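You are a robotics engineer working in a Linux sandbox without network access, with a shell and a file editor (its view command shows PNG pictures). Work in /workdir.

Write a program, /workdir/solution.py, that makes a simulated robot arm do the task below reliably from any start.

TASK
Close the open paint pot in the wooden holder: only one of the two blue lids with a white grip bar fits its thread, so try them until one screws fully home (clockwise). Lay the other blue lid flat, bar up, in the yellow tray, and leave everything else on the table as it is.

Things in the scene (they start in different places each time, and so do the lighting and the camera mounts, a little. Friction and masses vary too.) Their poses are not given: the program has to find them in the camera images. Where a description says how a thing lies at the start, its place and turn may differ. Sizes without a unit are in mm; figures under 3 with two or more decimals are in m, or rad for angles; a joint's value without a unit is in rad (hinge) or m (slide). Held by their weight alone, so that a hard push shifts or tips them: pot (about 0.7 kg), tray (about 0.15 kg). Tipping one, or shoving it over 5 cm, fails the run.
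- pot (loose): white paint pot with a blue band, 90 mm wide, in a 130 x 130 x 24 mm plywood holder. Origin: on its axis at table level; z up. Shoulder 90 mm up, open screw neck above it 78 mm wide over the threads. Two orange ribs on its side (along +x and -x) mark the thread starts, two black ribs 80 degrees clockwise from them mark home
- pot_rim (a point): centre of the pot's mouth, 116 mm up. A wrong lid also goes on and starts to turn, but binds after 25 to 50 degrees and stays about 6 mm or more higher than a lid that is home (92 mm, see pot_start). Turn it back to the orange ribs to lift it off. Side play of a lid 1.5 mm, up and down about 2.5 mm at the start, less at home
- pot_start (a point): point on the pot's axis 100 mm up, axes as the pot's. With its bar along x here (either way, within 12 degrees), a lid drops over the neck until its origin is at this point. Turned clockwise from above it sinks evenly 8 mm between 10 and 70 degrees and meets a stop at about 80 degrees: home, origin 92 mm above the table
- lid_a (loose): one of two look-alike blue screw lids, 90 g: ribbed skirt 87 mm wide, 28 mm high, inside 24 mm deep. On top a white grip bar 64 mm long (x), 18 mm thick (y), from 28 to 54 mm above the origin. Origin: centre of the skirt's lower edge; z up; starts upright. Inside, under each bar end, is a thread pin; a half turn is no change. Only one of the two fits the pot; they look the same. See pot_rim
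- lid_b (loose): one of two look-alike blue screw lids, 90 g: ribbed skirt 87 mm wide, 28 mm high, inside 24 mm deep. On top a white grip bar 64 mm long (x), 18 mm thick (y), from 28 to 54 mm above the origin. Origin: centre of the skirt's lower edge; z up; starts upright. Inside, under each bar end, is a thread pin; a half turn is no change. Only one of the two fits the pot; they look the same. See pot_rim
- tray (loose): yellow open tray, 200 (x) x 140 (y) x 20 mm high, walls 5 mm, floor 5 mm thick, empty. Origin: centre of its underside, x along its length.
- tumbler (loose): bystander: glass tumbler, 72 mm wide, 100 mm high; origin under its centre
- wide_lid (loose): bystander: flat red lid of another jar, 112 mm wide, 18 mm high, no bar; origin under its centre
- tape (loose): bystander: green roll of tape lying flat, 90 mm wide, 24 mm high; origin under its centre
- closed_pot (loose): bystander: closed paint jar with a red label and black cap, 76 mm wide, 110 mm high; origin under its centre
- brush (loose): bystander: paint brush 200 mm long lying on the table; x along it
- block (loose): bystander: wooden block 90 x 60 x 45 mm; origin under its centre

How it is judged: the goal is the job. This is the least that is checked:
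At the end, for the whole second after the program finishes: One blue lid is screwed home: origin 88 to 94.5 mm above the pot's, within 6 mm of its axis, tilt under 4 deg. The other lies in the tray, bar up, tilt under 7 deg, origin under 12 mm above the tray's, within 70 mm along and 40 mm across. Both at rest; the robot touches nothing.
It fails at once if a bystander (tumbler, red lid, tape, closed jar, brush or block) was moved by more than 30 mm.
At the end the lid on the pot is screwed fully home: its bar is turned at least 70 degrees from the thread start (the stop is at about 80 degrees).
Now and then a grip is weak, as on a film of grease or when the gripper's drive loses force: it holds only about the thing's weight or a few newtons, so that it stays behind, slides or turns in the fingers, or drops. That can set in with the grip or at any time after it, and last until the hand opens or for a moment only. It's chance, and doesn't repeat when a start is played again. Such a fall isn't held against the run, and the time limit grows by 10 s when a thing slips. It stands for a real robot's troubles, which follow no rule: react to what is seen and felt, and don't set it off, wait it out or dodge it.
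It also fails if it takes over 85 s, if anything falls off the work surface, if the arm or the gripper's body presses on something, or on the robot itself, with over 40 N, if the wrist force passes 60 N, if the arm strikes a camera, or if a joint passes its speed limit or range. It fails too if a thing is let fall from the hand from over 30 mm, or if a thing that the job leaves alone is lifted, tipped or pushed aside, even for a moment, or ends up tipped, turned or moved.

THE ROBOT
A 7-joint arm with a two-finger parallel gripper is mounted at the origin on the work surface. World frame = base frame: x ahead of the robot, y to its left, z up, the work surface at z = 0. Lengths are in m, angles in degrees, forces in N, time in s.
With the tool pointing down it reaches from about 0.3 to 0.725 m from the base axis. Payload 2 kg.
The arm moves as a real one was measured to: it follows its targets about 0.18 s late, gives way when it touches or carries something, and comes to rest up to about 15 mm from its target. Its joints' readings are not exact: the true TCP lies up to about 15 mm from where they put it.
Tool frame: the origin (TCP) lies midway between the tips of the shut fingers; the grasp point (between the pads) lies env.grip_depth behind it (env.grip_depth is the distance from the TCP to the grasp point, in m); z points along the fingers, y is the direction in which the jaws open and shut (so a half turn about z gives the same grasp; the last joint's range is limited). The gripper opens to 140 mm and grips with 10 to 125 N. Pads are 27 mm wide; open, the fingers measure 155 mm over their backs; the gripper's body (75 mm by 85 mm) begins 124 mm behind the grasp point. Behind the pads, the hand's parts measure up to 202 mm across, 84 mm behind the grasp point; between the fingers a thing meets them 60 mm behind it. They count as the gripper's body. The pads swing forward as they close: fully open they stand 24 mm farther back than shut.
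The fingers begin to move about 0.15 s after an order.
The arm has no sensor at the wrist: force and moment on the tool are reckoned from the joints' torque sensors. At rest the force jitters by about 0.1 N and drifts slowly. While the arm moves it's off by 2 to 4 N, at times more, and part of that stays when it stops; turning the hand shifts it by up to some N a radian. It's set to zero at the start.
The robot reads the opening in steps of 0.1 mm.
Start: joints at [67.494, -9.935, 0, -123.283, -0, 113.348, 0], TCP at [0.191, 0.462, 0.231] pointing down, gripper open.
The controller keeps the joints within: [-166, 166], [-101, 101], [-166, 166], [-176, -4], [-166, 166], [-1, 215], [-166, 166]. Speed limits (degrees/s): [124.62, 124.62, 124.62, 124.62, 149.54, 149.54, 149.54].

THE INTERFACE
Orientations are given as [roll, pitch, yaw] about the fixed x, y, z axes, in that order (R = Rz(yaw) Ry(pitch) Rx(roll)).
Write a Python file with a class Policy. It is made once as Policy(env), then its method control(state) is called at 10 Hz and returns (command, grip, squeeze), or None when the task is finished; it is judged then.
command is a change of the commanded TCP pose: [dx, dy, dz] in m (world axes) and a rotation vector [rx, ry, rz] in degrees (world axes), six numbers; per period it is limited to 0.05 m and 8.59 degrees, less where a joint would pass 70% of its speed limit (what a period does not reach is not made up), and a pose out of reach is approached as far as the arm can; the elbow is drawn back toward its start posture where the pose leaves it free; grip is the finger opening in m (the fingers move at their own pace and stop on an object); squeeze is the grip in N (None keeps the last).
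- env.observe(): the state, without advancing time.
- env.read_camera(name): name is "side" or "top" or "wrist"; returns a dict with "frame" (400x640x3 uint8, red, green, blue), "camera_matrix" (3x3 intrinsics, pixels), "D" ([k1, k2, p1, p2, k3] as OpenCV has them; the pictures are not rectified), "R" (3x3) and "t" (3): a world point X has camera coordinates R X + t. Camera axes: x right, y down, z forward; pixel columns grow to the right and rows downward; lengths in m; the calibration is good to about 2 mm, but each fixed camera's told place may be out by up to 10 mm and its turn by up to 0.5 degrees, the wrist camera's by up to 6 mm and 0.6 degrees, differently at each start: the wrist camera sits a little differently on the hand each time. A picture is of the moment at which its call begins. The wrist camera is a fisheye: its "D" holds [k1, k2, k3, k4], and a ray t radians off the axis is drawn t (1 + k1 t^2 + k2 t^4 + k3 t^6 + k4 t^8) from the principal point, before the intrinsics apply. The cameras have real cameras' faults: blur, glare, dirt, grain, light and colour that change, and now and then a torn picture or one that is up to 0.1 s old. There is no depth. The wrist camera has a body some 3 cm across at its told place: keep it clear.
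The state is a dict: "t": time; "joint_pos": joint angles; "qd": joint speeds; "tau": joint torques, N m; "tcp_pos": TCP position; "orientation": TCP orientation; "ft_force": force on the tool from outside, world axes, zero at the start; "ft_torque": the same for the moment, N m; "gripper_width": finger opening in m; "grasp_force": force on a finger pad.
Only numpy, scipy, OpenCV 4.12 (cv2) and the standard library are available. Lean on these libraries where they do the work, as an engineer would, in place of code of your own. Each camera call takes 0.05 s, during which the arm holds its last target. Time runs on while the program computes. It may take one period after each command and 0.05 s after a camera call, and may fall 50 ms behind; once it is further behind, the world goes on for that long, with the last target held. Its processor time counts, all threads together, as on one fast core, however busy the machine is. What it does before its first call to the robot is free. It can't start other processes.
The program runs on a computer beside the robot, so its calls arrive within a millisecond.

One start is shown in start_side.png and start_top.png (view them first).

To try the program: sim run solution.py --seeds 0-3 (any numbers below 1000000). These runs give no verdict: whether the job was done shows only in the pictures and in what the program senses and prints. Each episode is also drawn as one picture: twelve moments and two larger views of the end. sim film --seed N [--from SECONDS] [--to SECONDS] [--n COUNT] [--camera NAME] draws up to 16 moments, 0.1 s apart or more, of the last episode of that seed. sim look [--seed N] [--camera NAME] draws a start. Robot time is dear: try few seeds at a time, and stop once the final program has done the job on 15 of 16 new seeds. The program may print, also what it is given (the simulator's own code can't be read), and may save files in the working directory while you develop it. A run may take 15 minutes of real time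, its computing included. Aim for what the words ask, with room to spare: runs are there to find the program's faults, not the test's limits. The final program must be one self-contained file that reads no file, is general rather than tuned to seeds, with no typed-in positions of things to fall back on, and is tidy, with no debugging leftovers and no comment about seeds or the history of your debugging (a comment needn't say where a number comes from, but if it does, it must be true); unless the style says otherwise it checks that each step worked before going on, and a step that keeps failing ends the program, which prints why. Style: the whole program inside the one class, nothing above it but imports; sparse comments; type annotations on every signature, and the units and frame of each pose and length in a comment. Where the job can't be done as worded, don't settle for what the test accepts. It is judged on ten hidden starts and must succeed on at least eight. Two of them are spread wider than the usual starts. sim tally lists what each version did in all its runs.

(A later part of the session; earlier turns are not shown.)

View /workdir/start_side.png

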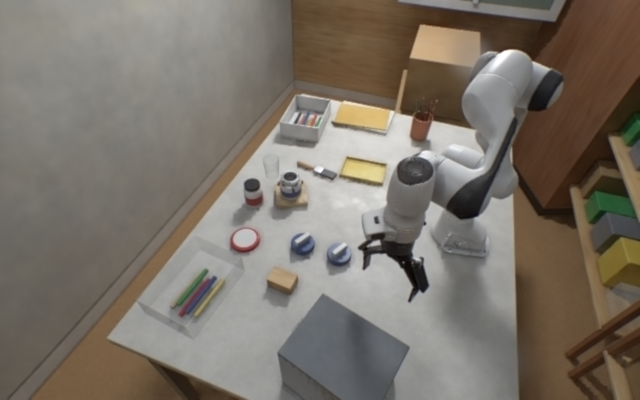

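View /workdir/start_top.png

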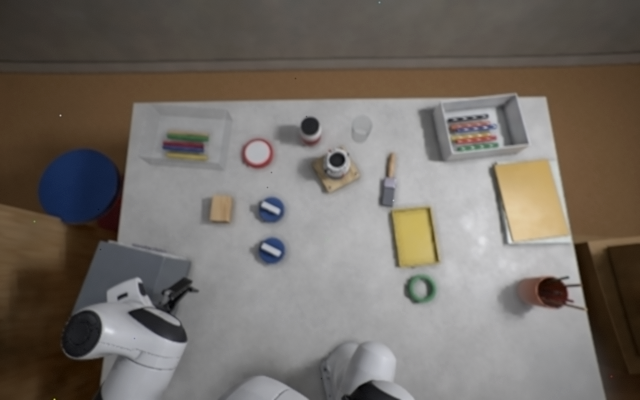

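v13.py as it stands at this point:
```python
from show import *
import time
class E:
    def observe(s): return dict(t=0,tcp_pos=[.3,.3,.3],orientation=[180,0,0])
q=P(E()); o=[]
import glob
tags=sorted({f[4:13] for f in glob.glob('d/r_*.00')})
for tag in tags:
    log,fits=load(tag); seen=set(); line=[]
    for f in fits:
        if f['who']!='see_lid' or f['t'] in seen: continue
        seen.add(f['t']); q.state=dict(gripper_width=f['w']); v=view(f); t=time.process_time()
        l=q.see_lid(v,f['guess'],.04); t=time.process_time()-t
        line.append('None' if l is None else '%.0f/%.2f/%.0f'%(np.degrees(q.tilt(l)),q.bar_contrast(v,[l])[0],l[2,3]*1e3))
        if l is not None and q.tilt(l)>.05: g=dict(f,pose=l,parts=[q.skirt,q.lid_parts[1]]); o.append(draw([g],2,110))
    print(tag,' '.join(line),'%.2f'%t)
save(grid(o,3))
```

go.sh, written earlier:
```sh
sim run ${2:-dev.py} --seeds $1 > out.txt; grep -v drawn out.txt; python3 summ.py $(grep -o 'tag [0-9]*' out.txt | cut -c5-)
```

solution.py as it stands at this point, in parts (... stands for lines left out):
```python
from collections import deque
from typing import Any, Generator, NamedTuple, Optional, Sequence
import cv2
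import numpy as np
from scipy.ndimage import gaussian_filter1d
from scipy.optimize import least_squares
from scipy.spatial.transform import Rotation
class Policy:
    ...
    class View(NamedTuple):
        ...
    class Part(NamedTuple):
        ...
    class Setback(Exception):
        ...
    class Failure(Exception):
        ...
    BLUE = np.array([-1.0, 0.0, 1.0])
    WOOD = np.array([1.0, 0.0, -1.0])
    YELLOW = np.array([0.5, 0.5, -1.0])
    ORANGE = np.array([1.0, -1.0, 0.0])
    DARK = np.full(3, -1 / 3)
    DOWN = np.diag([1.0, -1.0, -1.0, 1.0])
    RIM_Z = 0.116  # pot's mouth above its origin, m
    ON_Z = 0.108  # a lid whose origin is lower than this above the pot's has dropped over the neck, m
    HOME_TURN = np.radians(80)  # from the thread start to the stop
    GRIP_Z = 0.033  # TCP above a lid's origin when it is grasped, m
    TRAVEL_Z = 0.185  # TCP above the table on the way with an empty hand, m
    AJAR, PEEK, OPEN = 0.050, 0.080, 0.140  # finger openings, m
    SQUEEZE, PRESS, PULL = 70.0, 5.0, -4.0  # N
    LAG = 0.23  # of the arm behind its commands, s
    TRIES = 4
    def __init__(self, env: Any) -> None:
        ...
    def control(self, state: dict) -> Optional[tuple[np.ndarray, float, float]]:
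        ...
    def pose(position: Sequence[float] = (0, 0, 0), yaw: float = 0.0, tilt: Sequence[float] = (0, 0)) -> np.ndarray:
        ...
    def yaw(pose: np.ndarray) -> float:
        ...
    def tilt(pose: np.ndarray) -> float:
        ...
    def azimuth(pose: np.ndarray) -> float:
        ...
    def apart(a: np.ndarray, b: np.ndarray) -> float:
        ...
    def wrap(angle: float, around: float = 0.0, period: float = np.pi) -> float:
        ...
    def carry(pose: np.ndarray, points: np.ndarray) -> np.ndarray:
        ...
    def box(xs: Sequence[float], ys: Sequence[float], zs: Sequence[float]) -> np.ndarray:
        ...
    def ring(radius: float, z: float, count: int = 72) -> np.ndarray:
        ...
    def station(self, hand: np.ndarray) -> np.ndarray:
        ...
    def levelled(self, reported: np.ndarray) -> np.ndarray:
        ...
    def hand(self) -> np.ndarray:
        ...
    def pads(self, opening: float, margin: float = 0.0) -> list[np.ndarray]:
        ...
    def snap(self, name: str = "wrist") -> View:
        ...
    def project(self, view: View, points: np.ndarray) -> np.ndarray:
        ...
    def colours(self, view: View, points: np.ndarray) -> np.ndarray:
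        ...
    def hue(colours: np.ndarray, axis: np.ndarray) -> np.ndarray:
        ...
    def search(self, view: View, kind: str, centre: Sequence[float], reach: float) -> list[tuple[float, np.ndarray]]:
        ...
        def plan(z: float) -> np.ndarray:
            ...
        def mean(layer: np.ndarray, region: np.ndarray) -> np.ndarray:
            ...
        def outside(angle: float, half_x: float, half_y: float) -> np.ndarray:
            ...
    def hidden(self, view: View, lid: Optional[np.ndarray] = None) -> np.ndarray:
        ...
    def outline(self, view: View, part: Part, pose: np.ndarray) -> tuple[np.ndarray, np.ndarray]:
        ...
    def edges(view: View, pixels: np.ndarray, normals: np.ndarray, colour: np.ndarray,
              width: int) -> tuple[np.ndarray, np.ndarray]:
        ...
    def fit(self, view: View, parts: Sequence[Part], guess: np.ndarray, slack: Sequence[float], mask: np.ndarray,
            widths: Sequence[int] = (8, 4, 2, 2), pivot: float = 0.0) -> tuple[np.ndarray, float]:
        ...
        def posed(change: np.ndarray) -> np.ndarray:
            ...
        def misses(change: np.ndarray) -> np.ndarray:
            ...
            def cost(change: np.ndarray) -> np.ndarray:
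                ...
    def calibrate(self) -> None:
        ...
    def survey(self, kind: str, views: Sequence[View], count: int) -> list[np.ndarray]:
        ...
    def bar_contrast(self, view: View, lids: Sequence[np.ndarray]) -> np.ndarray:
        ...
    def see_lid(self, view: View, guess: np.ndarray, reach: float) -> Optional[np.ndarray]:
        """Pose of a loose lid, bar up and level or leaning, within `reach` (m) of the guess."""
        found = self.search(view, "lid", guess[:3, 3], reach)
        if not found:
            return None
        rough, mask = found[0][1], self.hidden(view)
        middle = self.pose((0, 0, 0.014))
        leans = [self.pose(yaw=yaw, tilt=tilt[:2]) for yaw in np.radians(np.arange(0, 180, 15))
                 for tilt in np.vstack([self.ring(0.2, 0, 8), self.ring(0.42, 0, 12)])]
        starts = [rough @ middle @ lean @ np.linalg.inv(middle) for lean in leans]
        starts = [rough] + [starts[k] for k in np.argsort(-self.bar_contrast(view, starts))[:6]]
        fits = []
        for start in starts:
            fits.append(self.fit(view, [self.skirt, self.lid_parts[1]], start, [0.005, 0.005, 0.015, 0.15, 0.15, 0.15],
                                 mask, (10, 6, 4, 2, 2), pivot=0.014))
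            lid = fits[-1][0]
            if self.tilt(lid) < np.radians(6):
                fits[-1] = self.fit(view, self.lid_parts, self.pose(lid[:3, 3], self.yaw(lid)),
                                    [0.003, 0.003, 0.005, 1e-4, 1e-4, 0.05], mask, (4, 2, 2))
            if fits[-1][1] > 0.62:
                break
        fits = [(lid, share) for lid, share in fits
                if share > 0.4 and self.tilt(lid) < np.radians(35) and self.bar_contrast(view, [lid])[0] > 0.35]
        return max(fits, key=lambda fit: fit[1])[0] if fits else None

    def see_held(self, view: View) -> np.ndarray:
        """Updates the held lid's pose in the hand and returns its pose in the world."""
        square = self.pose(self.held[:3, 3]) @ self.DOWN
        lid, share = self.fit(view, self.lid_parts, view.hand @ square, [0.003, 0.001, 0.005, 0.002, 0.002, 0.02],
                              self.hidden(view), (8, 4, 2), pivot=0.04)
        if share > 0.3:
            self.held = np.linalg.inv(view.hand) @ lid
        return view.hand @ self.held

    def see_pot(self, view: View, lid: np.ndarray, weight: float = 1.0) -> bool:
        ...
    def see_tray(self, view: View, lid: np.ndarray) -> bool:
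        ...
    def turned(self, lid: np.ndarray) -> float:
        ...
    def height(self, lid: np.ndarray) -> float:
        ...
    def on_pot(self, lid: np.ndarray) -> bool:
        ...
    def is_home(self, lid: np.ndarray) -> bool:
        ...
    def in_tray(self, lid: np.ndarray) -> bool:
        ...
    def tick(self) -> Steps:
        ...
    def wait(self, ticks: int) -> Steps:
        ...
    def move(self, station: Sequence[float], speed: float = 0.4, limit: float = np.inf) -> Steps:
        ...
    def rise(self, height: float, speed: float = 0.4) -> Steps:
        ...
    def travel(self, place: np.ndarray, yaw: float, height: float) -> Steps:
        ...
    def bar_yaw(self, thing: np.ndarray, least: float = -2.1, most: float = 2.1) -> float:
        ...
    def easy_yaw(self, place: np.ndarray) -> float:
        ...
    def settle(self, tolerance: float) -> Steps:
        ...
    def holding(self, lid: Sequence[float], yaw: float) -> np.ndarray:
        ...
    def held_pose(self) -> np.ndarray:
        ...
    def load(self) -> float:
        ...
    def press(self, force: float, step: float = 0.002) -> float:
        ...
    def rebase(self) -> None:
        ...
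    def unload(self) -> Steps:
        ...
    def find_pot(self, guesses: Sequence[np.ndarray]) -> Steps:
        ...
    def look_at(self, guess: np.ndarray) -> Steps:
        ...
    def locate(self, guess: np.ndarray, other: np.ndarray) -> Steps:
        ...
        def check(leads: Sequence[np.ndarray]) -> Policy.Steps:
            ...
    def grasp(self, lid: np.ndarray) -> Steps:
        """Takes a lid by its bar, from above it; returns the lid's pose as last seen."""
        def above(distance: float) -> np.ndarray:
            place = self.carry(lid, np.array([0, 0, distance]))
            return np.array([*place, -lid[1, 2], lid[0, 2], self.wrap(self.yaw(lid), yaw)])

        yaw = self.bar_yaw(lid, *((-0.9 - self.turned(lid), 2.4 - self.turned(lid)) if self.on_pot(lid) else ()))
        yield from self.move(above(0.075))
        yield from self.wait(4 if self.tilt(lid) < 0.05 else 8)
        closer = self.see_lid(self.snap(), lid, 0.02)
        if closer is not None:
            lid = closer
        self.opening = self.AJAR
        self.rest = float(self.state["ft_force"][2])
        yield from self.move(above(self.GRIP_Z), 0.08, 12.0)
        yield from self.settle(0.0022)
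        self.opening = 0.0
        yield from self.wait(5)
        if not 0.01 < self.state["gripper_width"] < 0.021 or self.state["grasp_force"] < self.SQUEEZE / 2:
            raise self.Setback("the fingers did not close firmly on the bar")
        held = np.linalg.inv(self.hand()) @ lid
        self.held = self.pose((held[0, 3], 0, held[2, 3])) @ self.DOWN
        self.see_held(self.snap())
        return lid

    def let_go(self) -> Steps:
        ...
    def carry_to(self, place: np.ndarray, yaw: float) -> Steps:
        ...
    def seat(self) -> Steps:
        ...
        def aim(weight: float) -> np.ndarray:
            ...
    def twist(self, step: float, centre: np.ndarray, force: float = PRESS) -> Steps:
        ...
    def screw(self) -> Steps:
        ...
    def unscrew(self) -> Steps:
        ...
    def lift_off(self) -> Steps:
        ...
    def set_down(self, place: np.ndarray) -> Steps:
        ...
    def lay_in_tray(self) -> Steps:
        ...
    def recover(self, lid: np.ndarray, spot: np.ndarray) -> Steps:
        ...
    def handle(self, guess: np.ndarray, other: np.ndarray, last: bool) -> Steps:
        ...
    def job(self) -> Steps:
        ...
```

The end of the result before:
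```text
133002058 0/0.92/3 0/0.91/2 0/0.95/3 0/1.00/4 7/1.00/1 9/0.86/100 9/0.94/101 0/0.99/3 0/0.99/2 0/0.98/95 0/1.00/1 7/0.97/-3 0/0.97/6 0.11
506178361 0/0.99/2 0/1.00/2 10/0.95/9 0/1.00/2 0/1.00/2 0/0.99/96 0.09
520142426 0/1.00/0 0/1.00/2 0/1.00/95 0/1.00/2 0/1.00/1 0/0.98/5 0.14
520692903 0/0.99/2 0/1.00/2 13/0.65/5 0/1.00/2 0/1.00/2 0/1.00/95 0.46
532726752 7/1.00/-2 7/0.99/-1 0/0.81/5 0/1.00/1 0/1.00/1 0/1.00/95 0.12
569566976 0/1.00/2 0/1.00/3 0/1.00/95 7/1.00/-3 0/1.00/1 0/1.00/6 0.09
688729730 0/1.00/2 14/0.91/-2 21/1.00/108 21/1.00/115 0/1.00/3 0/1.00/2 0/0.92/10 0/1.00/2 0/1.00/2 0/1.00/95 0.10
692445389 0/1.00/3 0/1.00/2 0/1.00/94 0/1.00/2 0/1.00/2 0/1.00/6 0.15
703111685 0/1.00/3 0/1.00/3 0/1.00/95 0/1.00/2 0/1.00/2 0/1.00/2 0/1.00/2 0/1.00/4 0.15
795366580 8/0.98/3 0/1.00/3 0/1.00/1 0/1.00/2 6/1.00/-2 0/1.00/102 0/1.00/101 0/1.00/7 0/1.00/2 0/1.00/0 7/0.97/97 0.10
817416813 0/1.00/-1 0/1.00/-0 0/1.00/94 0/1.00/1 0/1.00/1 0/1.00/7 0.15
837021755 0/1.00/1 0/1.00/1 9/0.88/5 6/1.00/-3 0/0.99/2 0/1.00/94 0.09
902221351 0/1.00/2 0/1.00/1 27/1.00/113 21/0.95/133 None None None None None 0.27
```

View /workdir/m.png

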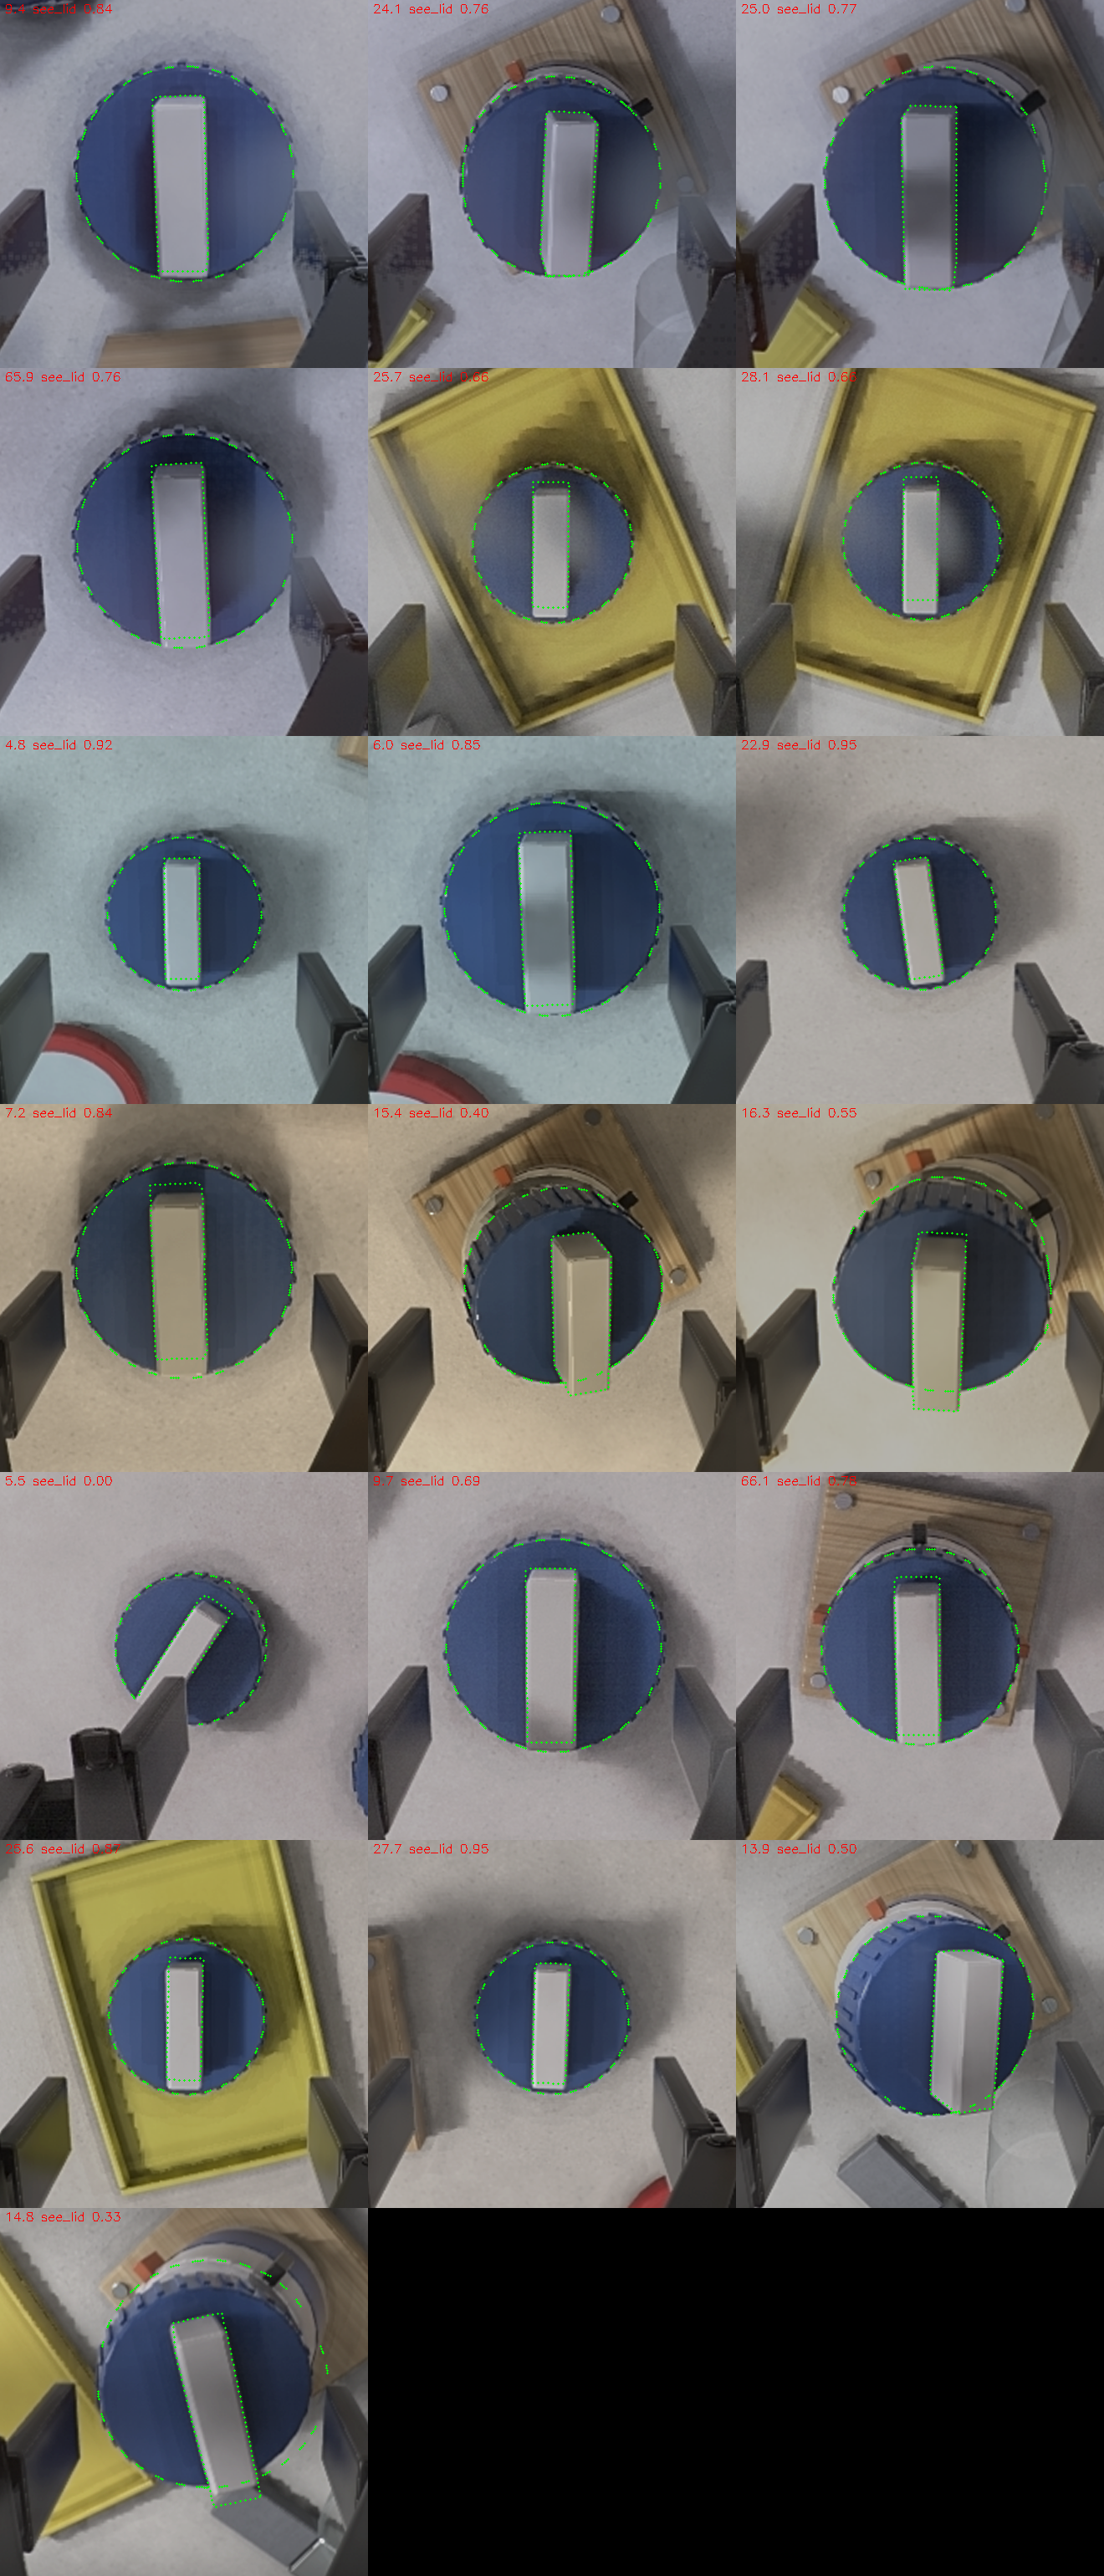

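```bash
cd /workdir; python3 - <<'E'
s=open('solution.py').read()
def rep(a,b):
    global s
    assert s.count(a)==1,a
    s=s.replace(a,b)
def cut(a,b,new):
    global s
    i=s.index(a); j=s.index(b,i) if b else len(s); s=s[:i]+new+s[j:]
cut("        middle = self.pose((0, 0, 0.014))","    def see_held(",'''
        def attempt(parts: Sequence[Policy.Part], start: np.ndarray, lean: float) -> tuple[np.ndarray, float]:
            lid, share = self.fit(view, parts, start, [0.005, 0.005, 0.012, lean, lean, 0.12], mask,
                                  (10, 6, 4, 2, 2), pivot=0.02)
            return lid, share if self.tilt(lid) < 0.6 and self.bar_contrast(view, [lid])[0] > 0.35 else 0.0

        level, share = attempt(self.lid_parts, rough, 1e-4)
        if share > 0.68:
            return level
        middle = self.pose((0, 0, 0.014))
        starts = [rough @ middle @ self.pose(yaw=yaw, tilt=tilt[:2]) @ np.linalg.inv(middle)
                  for yaw in np.radians(np.arange(0, 180, 15))
                  for tilt in np.vstack([self.ring(0.2, 0, 8), self.ring(0.42, 0, 12)])]
        fits = [attempt(self.lid_parts, rough, 0.1)]
        fits += [attempt([self.skirt, self.lid_parts[1]], starts[k], 0.15)
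                 for k in np.argsort(-self.bar_contrast(view, starts))[:6]]
        leaning, leaning_share = max(fits, key=lambda fit: fit[1])
        if leaning_share > max(share + 0.12, 0.4):
            return leaning
        return level if share > 0.4 else None

''')
rep('''        if closer is not None:
''','''        if closer is not None and np.linalg.norm((closer - lid)[:3, 3]) < 0.012:
''')
open('solution.py','w').write(s)
E
python3 v13.py
```

```text
133002058 1/0.92/2 0/0.92/2 1/0.95/1 0/1.00/4 0/1.00/4 9/0.87/101 9/0.94/100 0/0.99/3 0/0.99/2 0/0.98/95 0/1.00/1 0/0.97/1 0/0.97/6 0.10
506178361 0/0.99/2 0/1.00/2 5/0.96/10 0/1.00/2 0/1.00/2 0/0.99/96 0.39
520142426 0/1.00/1 0/1.00/2 0/1.00/95 0/1.00/2 0/1.00/1 0/0.98/6 0.44
520692903 0/0.99/2 0/1.00/2 0/0.71/7 0/1.00/2 0/1.00/2 0/1.00/95 0.37
532726752 0/1.00/3 0/1.00/3 0/0.81/6 0/1.00/1 0/1.00/1 0/1.00/95 0.06
569566976 0/1.00/2 0/1.00/3 0/1.00/95 0/1.00/1 0/1.00/1 0/1.00/6 0.10
688729730 0/1.00/3 0/1.00/2 21/1.00/108 22/1.00/113 0/1.00/3 0/1.00/2 0/0.92/10 0/1.00/3 0/1.00/2 0/1.00/95 0.10
692445389 0/1.00/3 0/1.00/2 0/1.00/94 0/1.00/2 0/1.00/2 0/1.00/7 0.11
703111685 0/1.00/3 0/1.00/3 0/1.00/94 0/1.00/2 0/1.00/2 0/1.00/2 0/1.00/2 0/1.00/5 0.54
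795366580 0/1.00/2 0/1.00/3 0/1.00/1 0/1.00/2 0/1.00/2 0/1.00/102 0/1.00/101 0/1.00/7 0/1.00/2 0/1.00/0 0/1.00/95 0.12
817416813 0/1.00/-1 0/1.00/-0 0/1.00/94 0/1.00/1 0/1.00/1 0/1.00/7 0.10
837021755 0/1.00/1 0/1.00/1 0/0.91/6 0/1.00/2 0/0.99/2 0/1.00/94 0.09
902221351 0/1.00/2 0/1.00/1 27/1.00/113 22/0.95/132 None None None None None 0.46
```

```bash
cd /workdir; python3 - <<'E'
s=open('solution.py').read()
a='''        if leaning_share > max(share + 0.12, 0.4):
            return leaning
'''
assert a in s
s=s.replace(a,'''        if leaning_share > max(share + 0.12, 0.4):
            return leaning if self.tilt(leaning) > 0.11 else self.pose(leaning[:3, 3], self.yaw(leaning))
''')
open('solution.py','w').write(s)
E
bash go.sh 15-15 fA.py; bash go.sh 16-18 fB.py
```

```text
seed 15: ran (81.44 s, 1.04 s of it while the program computed)
  peaks (forces smoothed over 0.04 s; joint_speed as a share of its limit): {'wrist_N': 7.21, 'joint_speed': 0.37}
  printed:
    tag 358874603
    Setback: the lid turned in the fingers.
    Setback: the lid stopped after 71 degrees without being home.
    Done: one lid is screwed home and the other lies in the tray.
1 run
== 358874603 level [2.07 1.52 0.  ]
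0.0 find_pot | 3.2 look_at | 5.8  | 6.9 look_at | 8.2 grasp | 11.1 seat | 20.2 screw rel[-0.1 -0.9 97.9] 0 pot155 | 21.8 recover/let_go rel[-1.2 -0.6 92.8] 22 pot154 | 22.4 look_at | 23.3 grasp | 25.8 unscrew rel[-1.6 -1.1 98.7] 22 pot154 | 27.2 unscrew/lift_off rel[ -2.3 -0.2 101.6] 1 pot155 | 28.1 seat rel[ 2.1  2.8 122.7] -0 pot155 | 33.6 screw rel[-0.6 -1. 98.1] 0 pot155 | 38.7 unscrew rel[-2.6 1.7 92.1] 71 pot148 | 42.0 unscrew/lift_off rel[ 0.9  0.8 103.8] 3 pot150 | 42.8 recover rel[ 4.9  5.1 121.4] 2 pot150 | 45.3 recover/set_down | 47.8 recover/set_down/let_go | 48.4 look_at | 49.6 grasp | 52.9 seat | 60.2 screw rel[-0.6 -1.1 98.8] 0 pot150 | 65.8 let_go rel[-1.8 2. 91.8] 81 pot146 | 66.5 look_at | 68.8 grasp | 71.8 lay_in_tray | 75.4 lay_in_tray/set_down | 77.9 lay_in_tray/set_down/let_go | 78.5 look_at | 79.7 
   {'calibrate': '1.00/1.00', 'find_pot': '0.58/0.58', 'attempt': '0.00/0.00', 'see_held': '0.36/0.62', 'see_pot': '0.50/0.70', 'see_tray': '0.95/0.96'}
seed 16: ran (70.83 s, 1.57 s of it while the program computed)
  peaks (forces smoothed over 0.04 s; joint_speed as a share of its limit): {'wrist_N': 7.2, 'joint_speed': 0.4}
  printed:
    tag 975458165
    Setback: injected.
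    Setback: the lid lay too crooked to be gripped squarely.
    The first lid binds after 35 degrees: it is the wrong one.
    Done: one lid is screwed home and the other lies in the tray.
seed 17: ran (75.57 s, 2.22 s of it while the program computed)
  peaks (forces smoothed over 0.04 s; joint_speed as a share of its limit): {'wrist_N': 6.72, 'joint_speed': 0.52}
  printed:
    tag 026990132
    Setback: injected.
    Setback: the lid lay too crooked to be gripped squarely.
    The first lid binds after 36 degrees: it is the wrong one.
    Done: one lid is screwed home and the other lies in the tray.
seed 18: ran (77.51 s, 2.66 s of it while the program computed)
  peaks (forces smoothed over 0.04 s; joint_speed as a share of its limit): {'wrist_N': 8.36, 'joint_speed': 0.41}
  printed:
    tag 229061886
    Setback: injected.
    Setback: the lid did not drop over the neck.
    The first lid binds after 35 degrees: it is the wrong one.
    Done: one lid is screwed home and the other lies in the tray.
3 run
== 975458165 level [1.31 1.28 0.  ]
0.0 find_pot | 3.2 look_at | 5.1 grasp | 8.3 seat | 12.9 recover/recover | 13.2 look_at | 14.0 grasp | 19.6 lift_off rel[ 4.5 -0.2 112.4] 31 pot2 | 21.0 recover/recover rel[ 5.9  0.2 139.7] 31 pot2 | 22.9 recover/recover/set_down | 25.0 recover/recover/set_down/let_go | 25.6 look_at | 26.8 grasp | 29.8 seat/seat | 36.6 screw rel[ 0.6 0.4 99.3] -0 pot2 | 39.7 unscrew rel[ 1.8 -1.7 97.9] 35 pot-7 | 41.3 unscrew/lift_off rel[ -1.2  0.9 106.4] 2 pot-7 | 42.2 lay_in_tray rel[ -4.3  0.1 123.6] 0 pot-7 | 43.9 lay_in_tray/set_down | 46.6 lay_in_tray/set_down/let_go | 47.2 look_at | 51.0 grasp | 54.4 seat/seat | 62.0 screw rel[ 0.3 0.4 98.9] 0 pot-8 | 67.7 let_go rel[ 0.1 -2.1 92.2] 81 pot-12 | 68.3 look_at | 69.2 
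   {'calibrate': '0.00/1.00', 'find_pot': '0.72/0.72', 'attempt': '0.32/0.66', 'see_held': '0.56/0.64', 'see_pot': '0.65/0.82', 'see_tray': '1.00/1.00'}
== 026990132 level [1.32 1.   0.  ]
0.0 find_pot | 3.2 look_at | 6.4 grasp | 9.4 seat | 14.7 recover/recover | 15.0 look_at | 15.8 grasp | 20.5 lift_off rel[ 3.3 -1. 107.7] 28 pot-2 | 22.1 recover/recover rel[ 4.1 -1.8 137.8] 27 pot-2 | 24.6 recover/recover/set_down | 27.0 recover/recover/set_down/let_go | 27.6 look_at | 28.8 grasp | 32.0 seat/seat | 40.1 screw rel[ 0.2 -2.1 98.3] -1 pot-1 | 43.2 unscrew rel[ 1.8 -2.2 96.2] 36 pot-10 | 44.9 unscrew/lift_off rel[ -0.8  0. 105.3] 3 pot-9 | 45.8 lay_in_tray rel[ -2.5  1. 123.6] 1 pot-9 | 47.9 lay_in_tray/set_down | 50.8 lay_in_tray/set_down/let_go | 51.4 look_at | 55.4 grasp | 59.0 seat/seat | 66.4 screw rel[ 0.2 1.1 98.8] -0 pot-10 | 72.3 let_go rel[-0.4 -0.9 91.4] 80 pot-16 | 73.0 look_at | 73.9 
   {'calibrate': '1.00/1.00', 'find_pot': '0.67/0.67', 'attempt': '0.32/0.77', 'see_held': '0.38/0.53', 'see_pot': '0.45/0.60', 'see_tray': '0.88/0.89'}
== 229061886 level [1.19 1.06 0.  ]
0.0 find_pot | 3.0 look_at | 5.9 grasp | 9.1 seat | 14.4 recover/recover | 14.7 look_at | 15.6 grasp | 18.5 lift_off rel[ 7.7  2. 106.8] 25 pot23 | 19.5 seat/seat rel[ 4.5  2.7 122.1] 25 pot23 | 31.3 recover/recover/let_go rel[ 0.8  0.1 107.3] 0 pot23 | 31.9 look_at | 32.8 grasp | 35.9 unscrew/lift_off rel[-0.4 -0.2 99.2] -1 pot23 | 37.2 seat/seat rel[ -2.3  1.1 121.2] -1 pot23 | 42.6 screw rel[-0.1 -0.4 98.9] -0 pot24 | 45.7 unscrew rel[ 1.5 -1.1 98.2] 35 pot14 | 47.3 unscrew/lift_off rel[ -0.2  1.1 107.7] 3 pot14 | 48.1 lay_in_tray rel[ -2.7  1.5 122.5] 2 pot14 | 50.2 lay_in_tray/set_down | 53.1 lay_in_tray/set_down/let_go | 53.7 look_at | 57.7 grasp | 61.1 seat/seat | 68.2 screw rel[-0.4 -2.3 98.3] -0 pot14 | 74.0 let_go rel[ 0.2 -2.1 92.5] 81 pot8 | 74.6 look_at | 75.5 
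   {'calibrate': '0.00/1.00', 'find_pot': '0.67/0.67', 'attempt': '0.43/0.61', 'see_held': '0.37/0.55', 'see_pot': '0.54/0.71', 'see_tray': '0.96/0.97'}
```

```bash
cd /workdir; python3 show.py 358874603 t 36.3 39.5 | cut -c1-150; python3 show.py 358874603 f 37 39 | awk '{print}' | tail -28;  python3 show.py 358874603 t 63.3 66 | cut -c1-150
```

View /workdir/m.png

```text
36.44 handle/handle/ z130.2 e[0.6 -0.6 15.3] [-0.7 -0.6 6.5] F[-1.7 -2.9 7.2] t7 0.05 w15.0 g70 rel[-2.5 0.4 96.4] 44.4 pot 154.9
36.59 handle/handle/ z129.9 e[0.4 -0.7 15.2] [-0.7 -0.5 6.5] F[-1.5 -2.9 7.2] t7 0.08 w15.0 g70 rel[-2.4 0.4 96.1] 46.7 pot 154.7
36.74 handle/handle/ z129.6 e[0.2 -0.5 14.9] [-0.7 -0.5 6.5] F[-1.8 -3.3 7.4] t7 -0.04 w15.0 g70 rel[-2.1 0.4 96.9] 49.0 pot 154.5
36.89 handle/handle/ z129.1 e[0.3 -0.5 14.5] [-0.7 -0.6 6.5] F[-1.6 -2.5 7.4] t7 0.10 w15.0 g70 rel[-2.2 0.2 96.4] 51.6 pot 154.5
37.04 handle/handle/ z128.8 e[-0. -0.6 14.7] [-0.7 -0.6 6.5] F[-1.7 -2.7 6.7] t7 0.12 w15.0 g70 rel[-2.  0.5 95.7] 54.3 pot 154.8
37.19 handle/handle/ z128.6 e[-0.3 -0.9 14. ] [-0.7 -0.5 6.5] F[-2.1 -2.9 8.5] t7 0.17 w15.0 g70 rel[-1.9 1. 95. ] 56.8 pot 154.8
37.34 handle/handle/ z128.6 e[-0.5 -1.5 13.5] [-0.8 -0.5 6.6] F[-2.4 -2.4 8.5] t7 0.25 w15.0 g70 rel[-2.  0.9 93.7] 59.1 pot 154.6
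37.49 handle/handle/ z128.6 e[-0.4 -1.6 13.4] [-0.8 -0.5 6.6] F[-1.9 -2.5 7.9] t7 0.29 w15.0 g70 rel[-2.2 1.4 94.4] 61.4 pot 154.6
37.64 handle/handle/ z128.6 e[-0.5 -1.6 13.4] [-0.8 -0.5 6.6] F[-1.5 -3.4 7.5] t7 0.26 w15.0 g70 rel[-2.2 1.3 94. ] 64.0 pot 154.6
37.79 handle/handle/ z128.7 e[-0.7 -1.8 13.9] [-0.8 -0.5 6.6] F[-0.9 -3.9 6.6] t7 0.35 w15.0 g70 rel[-2.2 1.6 93.3] 66.8 pot 154.7
37.94 handle/handle/ z128.6 e[-0.8 -1.8 13.8] [-0.8 -0.5 6.1] F[-1.5 -4.7 7.7] t7 0.30 w15.0 g70 rel[-2.2 1.7 93.4] 69.2 pot 154.7
38.09 handle/handle/ z128.6 e[-0.7 -1.7 13.9] [-0.8 -0.5 5.7] F[-1. -5.  7.1] t7 0.30 w15.0 g70 rel[-2.6 1.6 93. ] 70.8 pot 154.0
38.24 handle/handle/ z128.6 e[-0.8 -1.3 14.3] [-0.8 -0.5 5.6] F[-0.7 -5.4 6.7] t7 0.38 w15.0 g70 rel[-2.6 1.7 92.7] 70.8 pot 151.9
38.39 handle/handle/ z128.6 e[-0.7 -1. 14.5] [-0.8 -0.5 0. ] F[-1.1 -5.2 6.2] t7 0.34 w15.0 g70 rel[-2.8 1.6 92.5] 70.8 pot 149.9
38.54 handle/handle/ z128.6 e[-0.7 -0.7 14.9] [-0.8 -0.5 -1.8] F[-1.6 -4.8 6.3] t7 0.09 w15.0 g70 rel[-2.6 1.6 92.4] 70.8 pot 148.2
38.69 handle/handle/ z128.6 e[1.1 -2.4 10.6] [-0.8 -0.5 -5.2] F[-1.7 -5.1 6.4] t7 -0.74 w15.0 g70 rel[-2.6 1.7 92.1] 70.8 pot 148.1
38.84 handle/handle/ z128.6 e[1.2 -2.4 6.3] [-0.8 -0.5 -8.6] F[-1.5 -5.1 6.1] t7 -0.97 w15.0 g70 rel[-2.6 1.5 92.6] 70.7 pot 148.1
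38.99 handle/handle/ z128.6 e[1.4 -1.3 3.2] [-0.7 -0.6 -10.2] F[-0. -5.9 3.8] t7 -1.00 w15.0 g70 rel[-2.3 0.7 93.4] 69.5 pot 148.2
39.14 handle/handle/ z128.6 e[1.5 0.6 -0.1] [-0.7 -0.6 -10.7] F[-0. -5. 4.] t7 -0.90 w15.0 g70 rel[-1.6 -0.5 93.4] 66.8 pot 148.6
39.29 handle/handle/ z128.7 e[1.6 2.3 -2.5] [-0.6 -0.6 -10.9] F[-0.5 -5.1 2.6] t7 -0.93 w15.0 g70 rel[-0.8 -0.8 93.1] 64.8 pot 149.8
39.44 handle/handle/ z128.9 e[1.8 3.2 -4.3] [-0.5 -0.6 -11. ] F[-1.9 -5.6 1.4] t7 -1.13 w15.0 g70 rel[-0.7 -1. 93.1] 61.7 pot 150.3
37.04 see_held  0.62 [ 0.3 -0.2 27. ] [0.  0.  0.1]
37.04 see_pot   0.56 [655.4 -12.    6.1] [  0.2  -0.1 154.8]
37.19 see_held  0.64 [ 0.4 -0.1 27.6] [0.  0.  0.2]
37.19 see_pot   0.56 [655.4 -12.    6.1] [  0.2  -0.1 154.8]
37.34 see_held  0.66 [ 0.6  0.  28.8] [0.  0.  0.2]
37.34 see_pot   0.61 [655.1 -12.3   6.1] [  0.2  -0.2 154.6]
37.49 see_held  0.64 [ 0.4 -0.1 28.2] [0.  0.  0.1]
37.49 see_pot   0.60 [655.3 -12.    6.1] [  0.2  -0.2 154.6]
37.64 see_held  0.66 [ 0.5 -0.  28.6] [0.  0.  0.1]
37.64 see_pot   0.61 [655.2 -11.9   6.1] [  0.2  -0.3 154.6]
37.79 see_held  0.69 [ 0.6  0.1 29.3] [0.  0.  0.3]
37.79 see_pot   0.64 [655.1 -11.9   6.1] [  0.2  -0.2 154.7]
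37.94 see_held  0.69 [ 0.6  0.1 29.2] [0.  0.  0.3]
37.94 see_pot   0.57 [655.1 -11.8   6.1] [  0.2  -0.3 154.7]
38.09 see_held  0.68 [ 0.6  0.  29.5] [0.  0.  0.1]
38.09 see_pot   0.58 [654.9 -11.7   6.1] [  0.1  -0.2 154. ]
38.24 see_held  0.70 [ 0.7 -0.  29.8] [0.  0.  0.1]
38.24 see_pot   0.58 [654.9 -11.3   6.1] [  0.1  -0.2 151.9]
38.39 see_held  0.70 [ 0.7 -0.  30. ] [0.  0.  0.1]
38.39 see_pot   0.58 [654.9 -10.9   6.1] [  0.1  -0.2 149.9]
38.54 see_held  0.69 [ 0.8  0.  30.1] [0. 0. 0.]
38.54 see_pot   0.59 [655.  -10.4   6.1] [  0.1  -0.2 148.2]
38.69 see_held  0.73 [ 0.8  0.  30.4] [0.  0.  0.1]
38.69 see_pot   0.58 [655.  -10.4   6.1] [  0.1  -0.2 148.1]
38.84 see_held  0.69 [ 0.8 -0.  29.9] [0.  0.  0.1]
38.84 see_pot   0.55 [655.  -10.4   6.1] [  0.1  -0.3 148.1]
38.99 see_held  0.67 [ 0.6  0.1 29.2] [0.  0.  0.6]
38.99 see_pot   0.58 [655.  -10.3   6.1] [  0.1  -0.2 148.2]
63.44 handle/handle/ z130.3 e[-0. -1.2 8.7] [-0.2 -0.5 6.4] F[0.6 -2.5 5.5] t7 0.38 w14.9 g71 rel[-2.2 0.5 96.1] 51.4 pot 150.4
63.59 handle/handle/ z129.9 e[-0.2 -1.2 9.1] [-0.3 -0.5 6.4] F[0.6 -2.8 5.5] t7 0.39 w14.9 g71 rel[-2.1 0.3 95.5] 53.7 pot 150.3
63.74 handle/handle/ z129.6 e[-0.5 -1.2 9.3] [-0.3 -0.5 6.5] F[0.2 -2.5 6.3] t7 0.43 w14.9 g71 rel[-1.8 0.4 95.2] 56.3 pot 150.3
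63.89 handle/handle/ z129.4 e[-0.9 -1.7 8.6] [-0.3 -0.5 6.5] F[-1.3 -3.  8.4] t7 0.39 w14.9 g71 rel[-1.7 1.3 94.4] 58.6 pot 150.3
64.04 handle/handle/ z129.4 e[-1.6 -2.2 7.9] [-0.3 -0.4 6.5] F[-1.2 -2.8 8.5] t7 0.39 w14.9 g71 rel[-1.4 2.2 93.3] 61.2 pot 150.1
64.19 handle/handle/ z129.4 e[-1.7 -2.4 7.6] [-0.3 -0.4 6.6] F[-0.8 -2.9 7.9] t7 0.50 w14.9 g71 rel[-1.5 2.3 92.3] 63.8 pot 150.4
64.34 handle/handle/ z129.5 e[-1.6 -2.3 6.9] [-0.4 -0.4 6.6] F[-1.1 -2.6 8.7] t7 0.46 w14.9 g71 rel[-1.5 1.8 92.7] 66.2 pot 150.4
64.49 handle/handle/ z129.5 e[-1.6 -2.1 6.5] [-0.4 -0.4 6.1] F[-1.6 -2.2 8.1] t7 0.42 w14.9 g71 rel[-1.6 1.7 93.1] 68.7 pot 150.4
64.64 handle/handle/ z129.6 e[-1.7 -2.1 6.2] [-0.4 -0.4 5.6] F[-2.2 -2.2 7.9] t7 0.41 w14.9 g71 rel[-2.1 1.9 92.3] 71.5 pot 150.6
64.79 handle/handle/ z129.6 e[-1.7 -2.  5.9] [-0.4 -0.4 5.4] F[-2.7 -2.9 7.8] t7 0.36 w14.9 g71 rel[-1.5 1.9 92.5] 73.8 pot 150.6
64.94 handle/handle/ z129.6 e[-1.7 -1.9 5.6] [-0.4 -0.4 5.4] F[-2.7 -3.4 7.8] t7 0.35 w14.9 g71 rel[-1.5 1.8 92.7] 75.8 pot 150.6
65.09 handle/handle/ z129.6 e[-1.8 -1.9 4.9] [-0.4 -0.4 5.4] F[-2.9 -3.7 8.5] t7 0.31 w14.9 g71 rel[-1.8 2.1 92. ] 77.8 pot 150.7
65.24 handle/handle/ z129.6 e[-1.8 -1.8 4.1] [-0.4 -0.4 5.4] F[-3.7 -4.  8.8] t7 0.24 w14.9 g71 rel[-2.  2.1 91.9] 79.7 pot 150.5
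65.39 handle/handle/ z129.6 e[-1.8 -1.5 4.1] [-0.4 -0.4 5.4] F[-2.3 -4.1 7.2] t7 0.27 w14.9 g71 rel[-1.9 2. 91.9] 80.8 pot 149.6
65.54 handle/handle/ z129.6 e[-1.7 -1.  3.6] [-0.4 -0.5 0. ] F[-2.9 -3.3 7.2] t7 0.20 w14.9 g71 rel[-1.8 1.8 92.2] 80.8 pot 147.8
65.69 handle/handle/ z129.6 e[-1.8 -0.7 3.3] [-0.4 -0.4 -1.8] F[-2.8 -3.6 7.4] t7 0.05 w14.9 g71 rel[-1.9 2. 91.9] 80.9 pot 146.1
65.84 handle/handle/ z129.6 e[0. 0. 0.] [0. 0. 0.] F[-2.7 -3.7 7.3] t7 -0.74 w14.9 g71 rel[-1.8 2. 91.8] 80.9 pot 146.0
65.99 handle/handle/ z129.7 e[0. -0. 0.] [0. -0. -0.] F[-2.6 -3.7 6.7] t7 -0.68 w14.9 g71 rel[-1.8 2. 91.8] 80.9 pot 146.0
```

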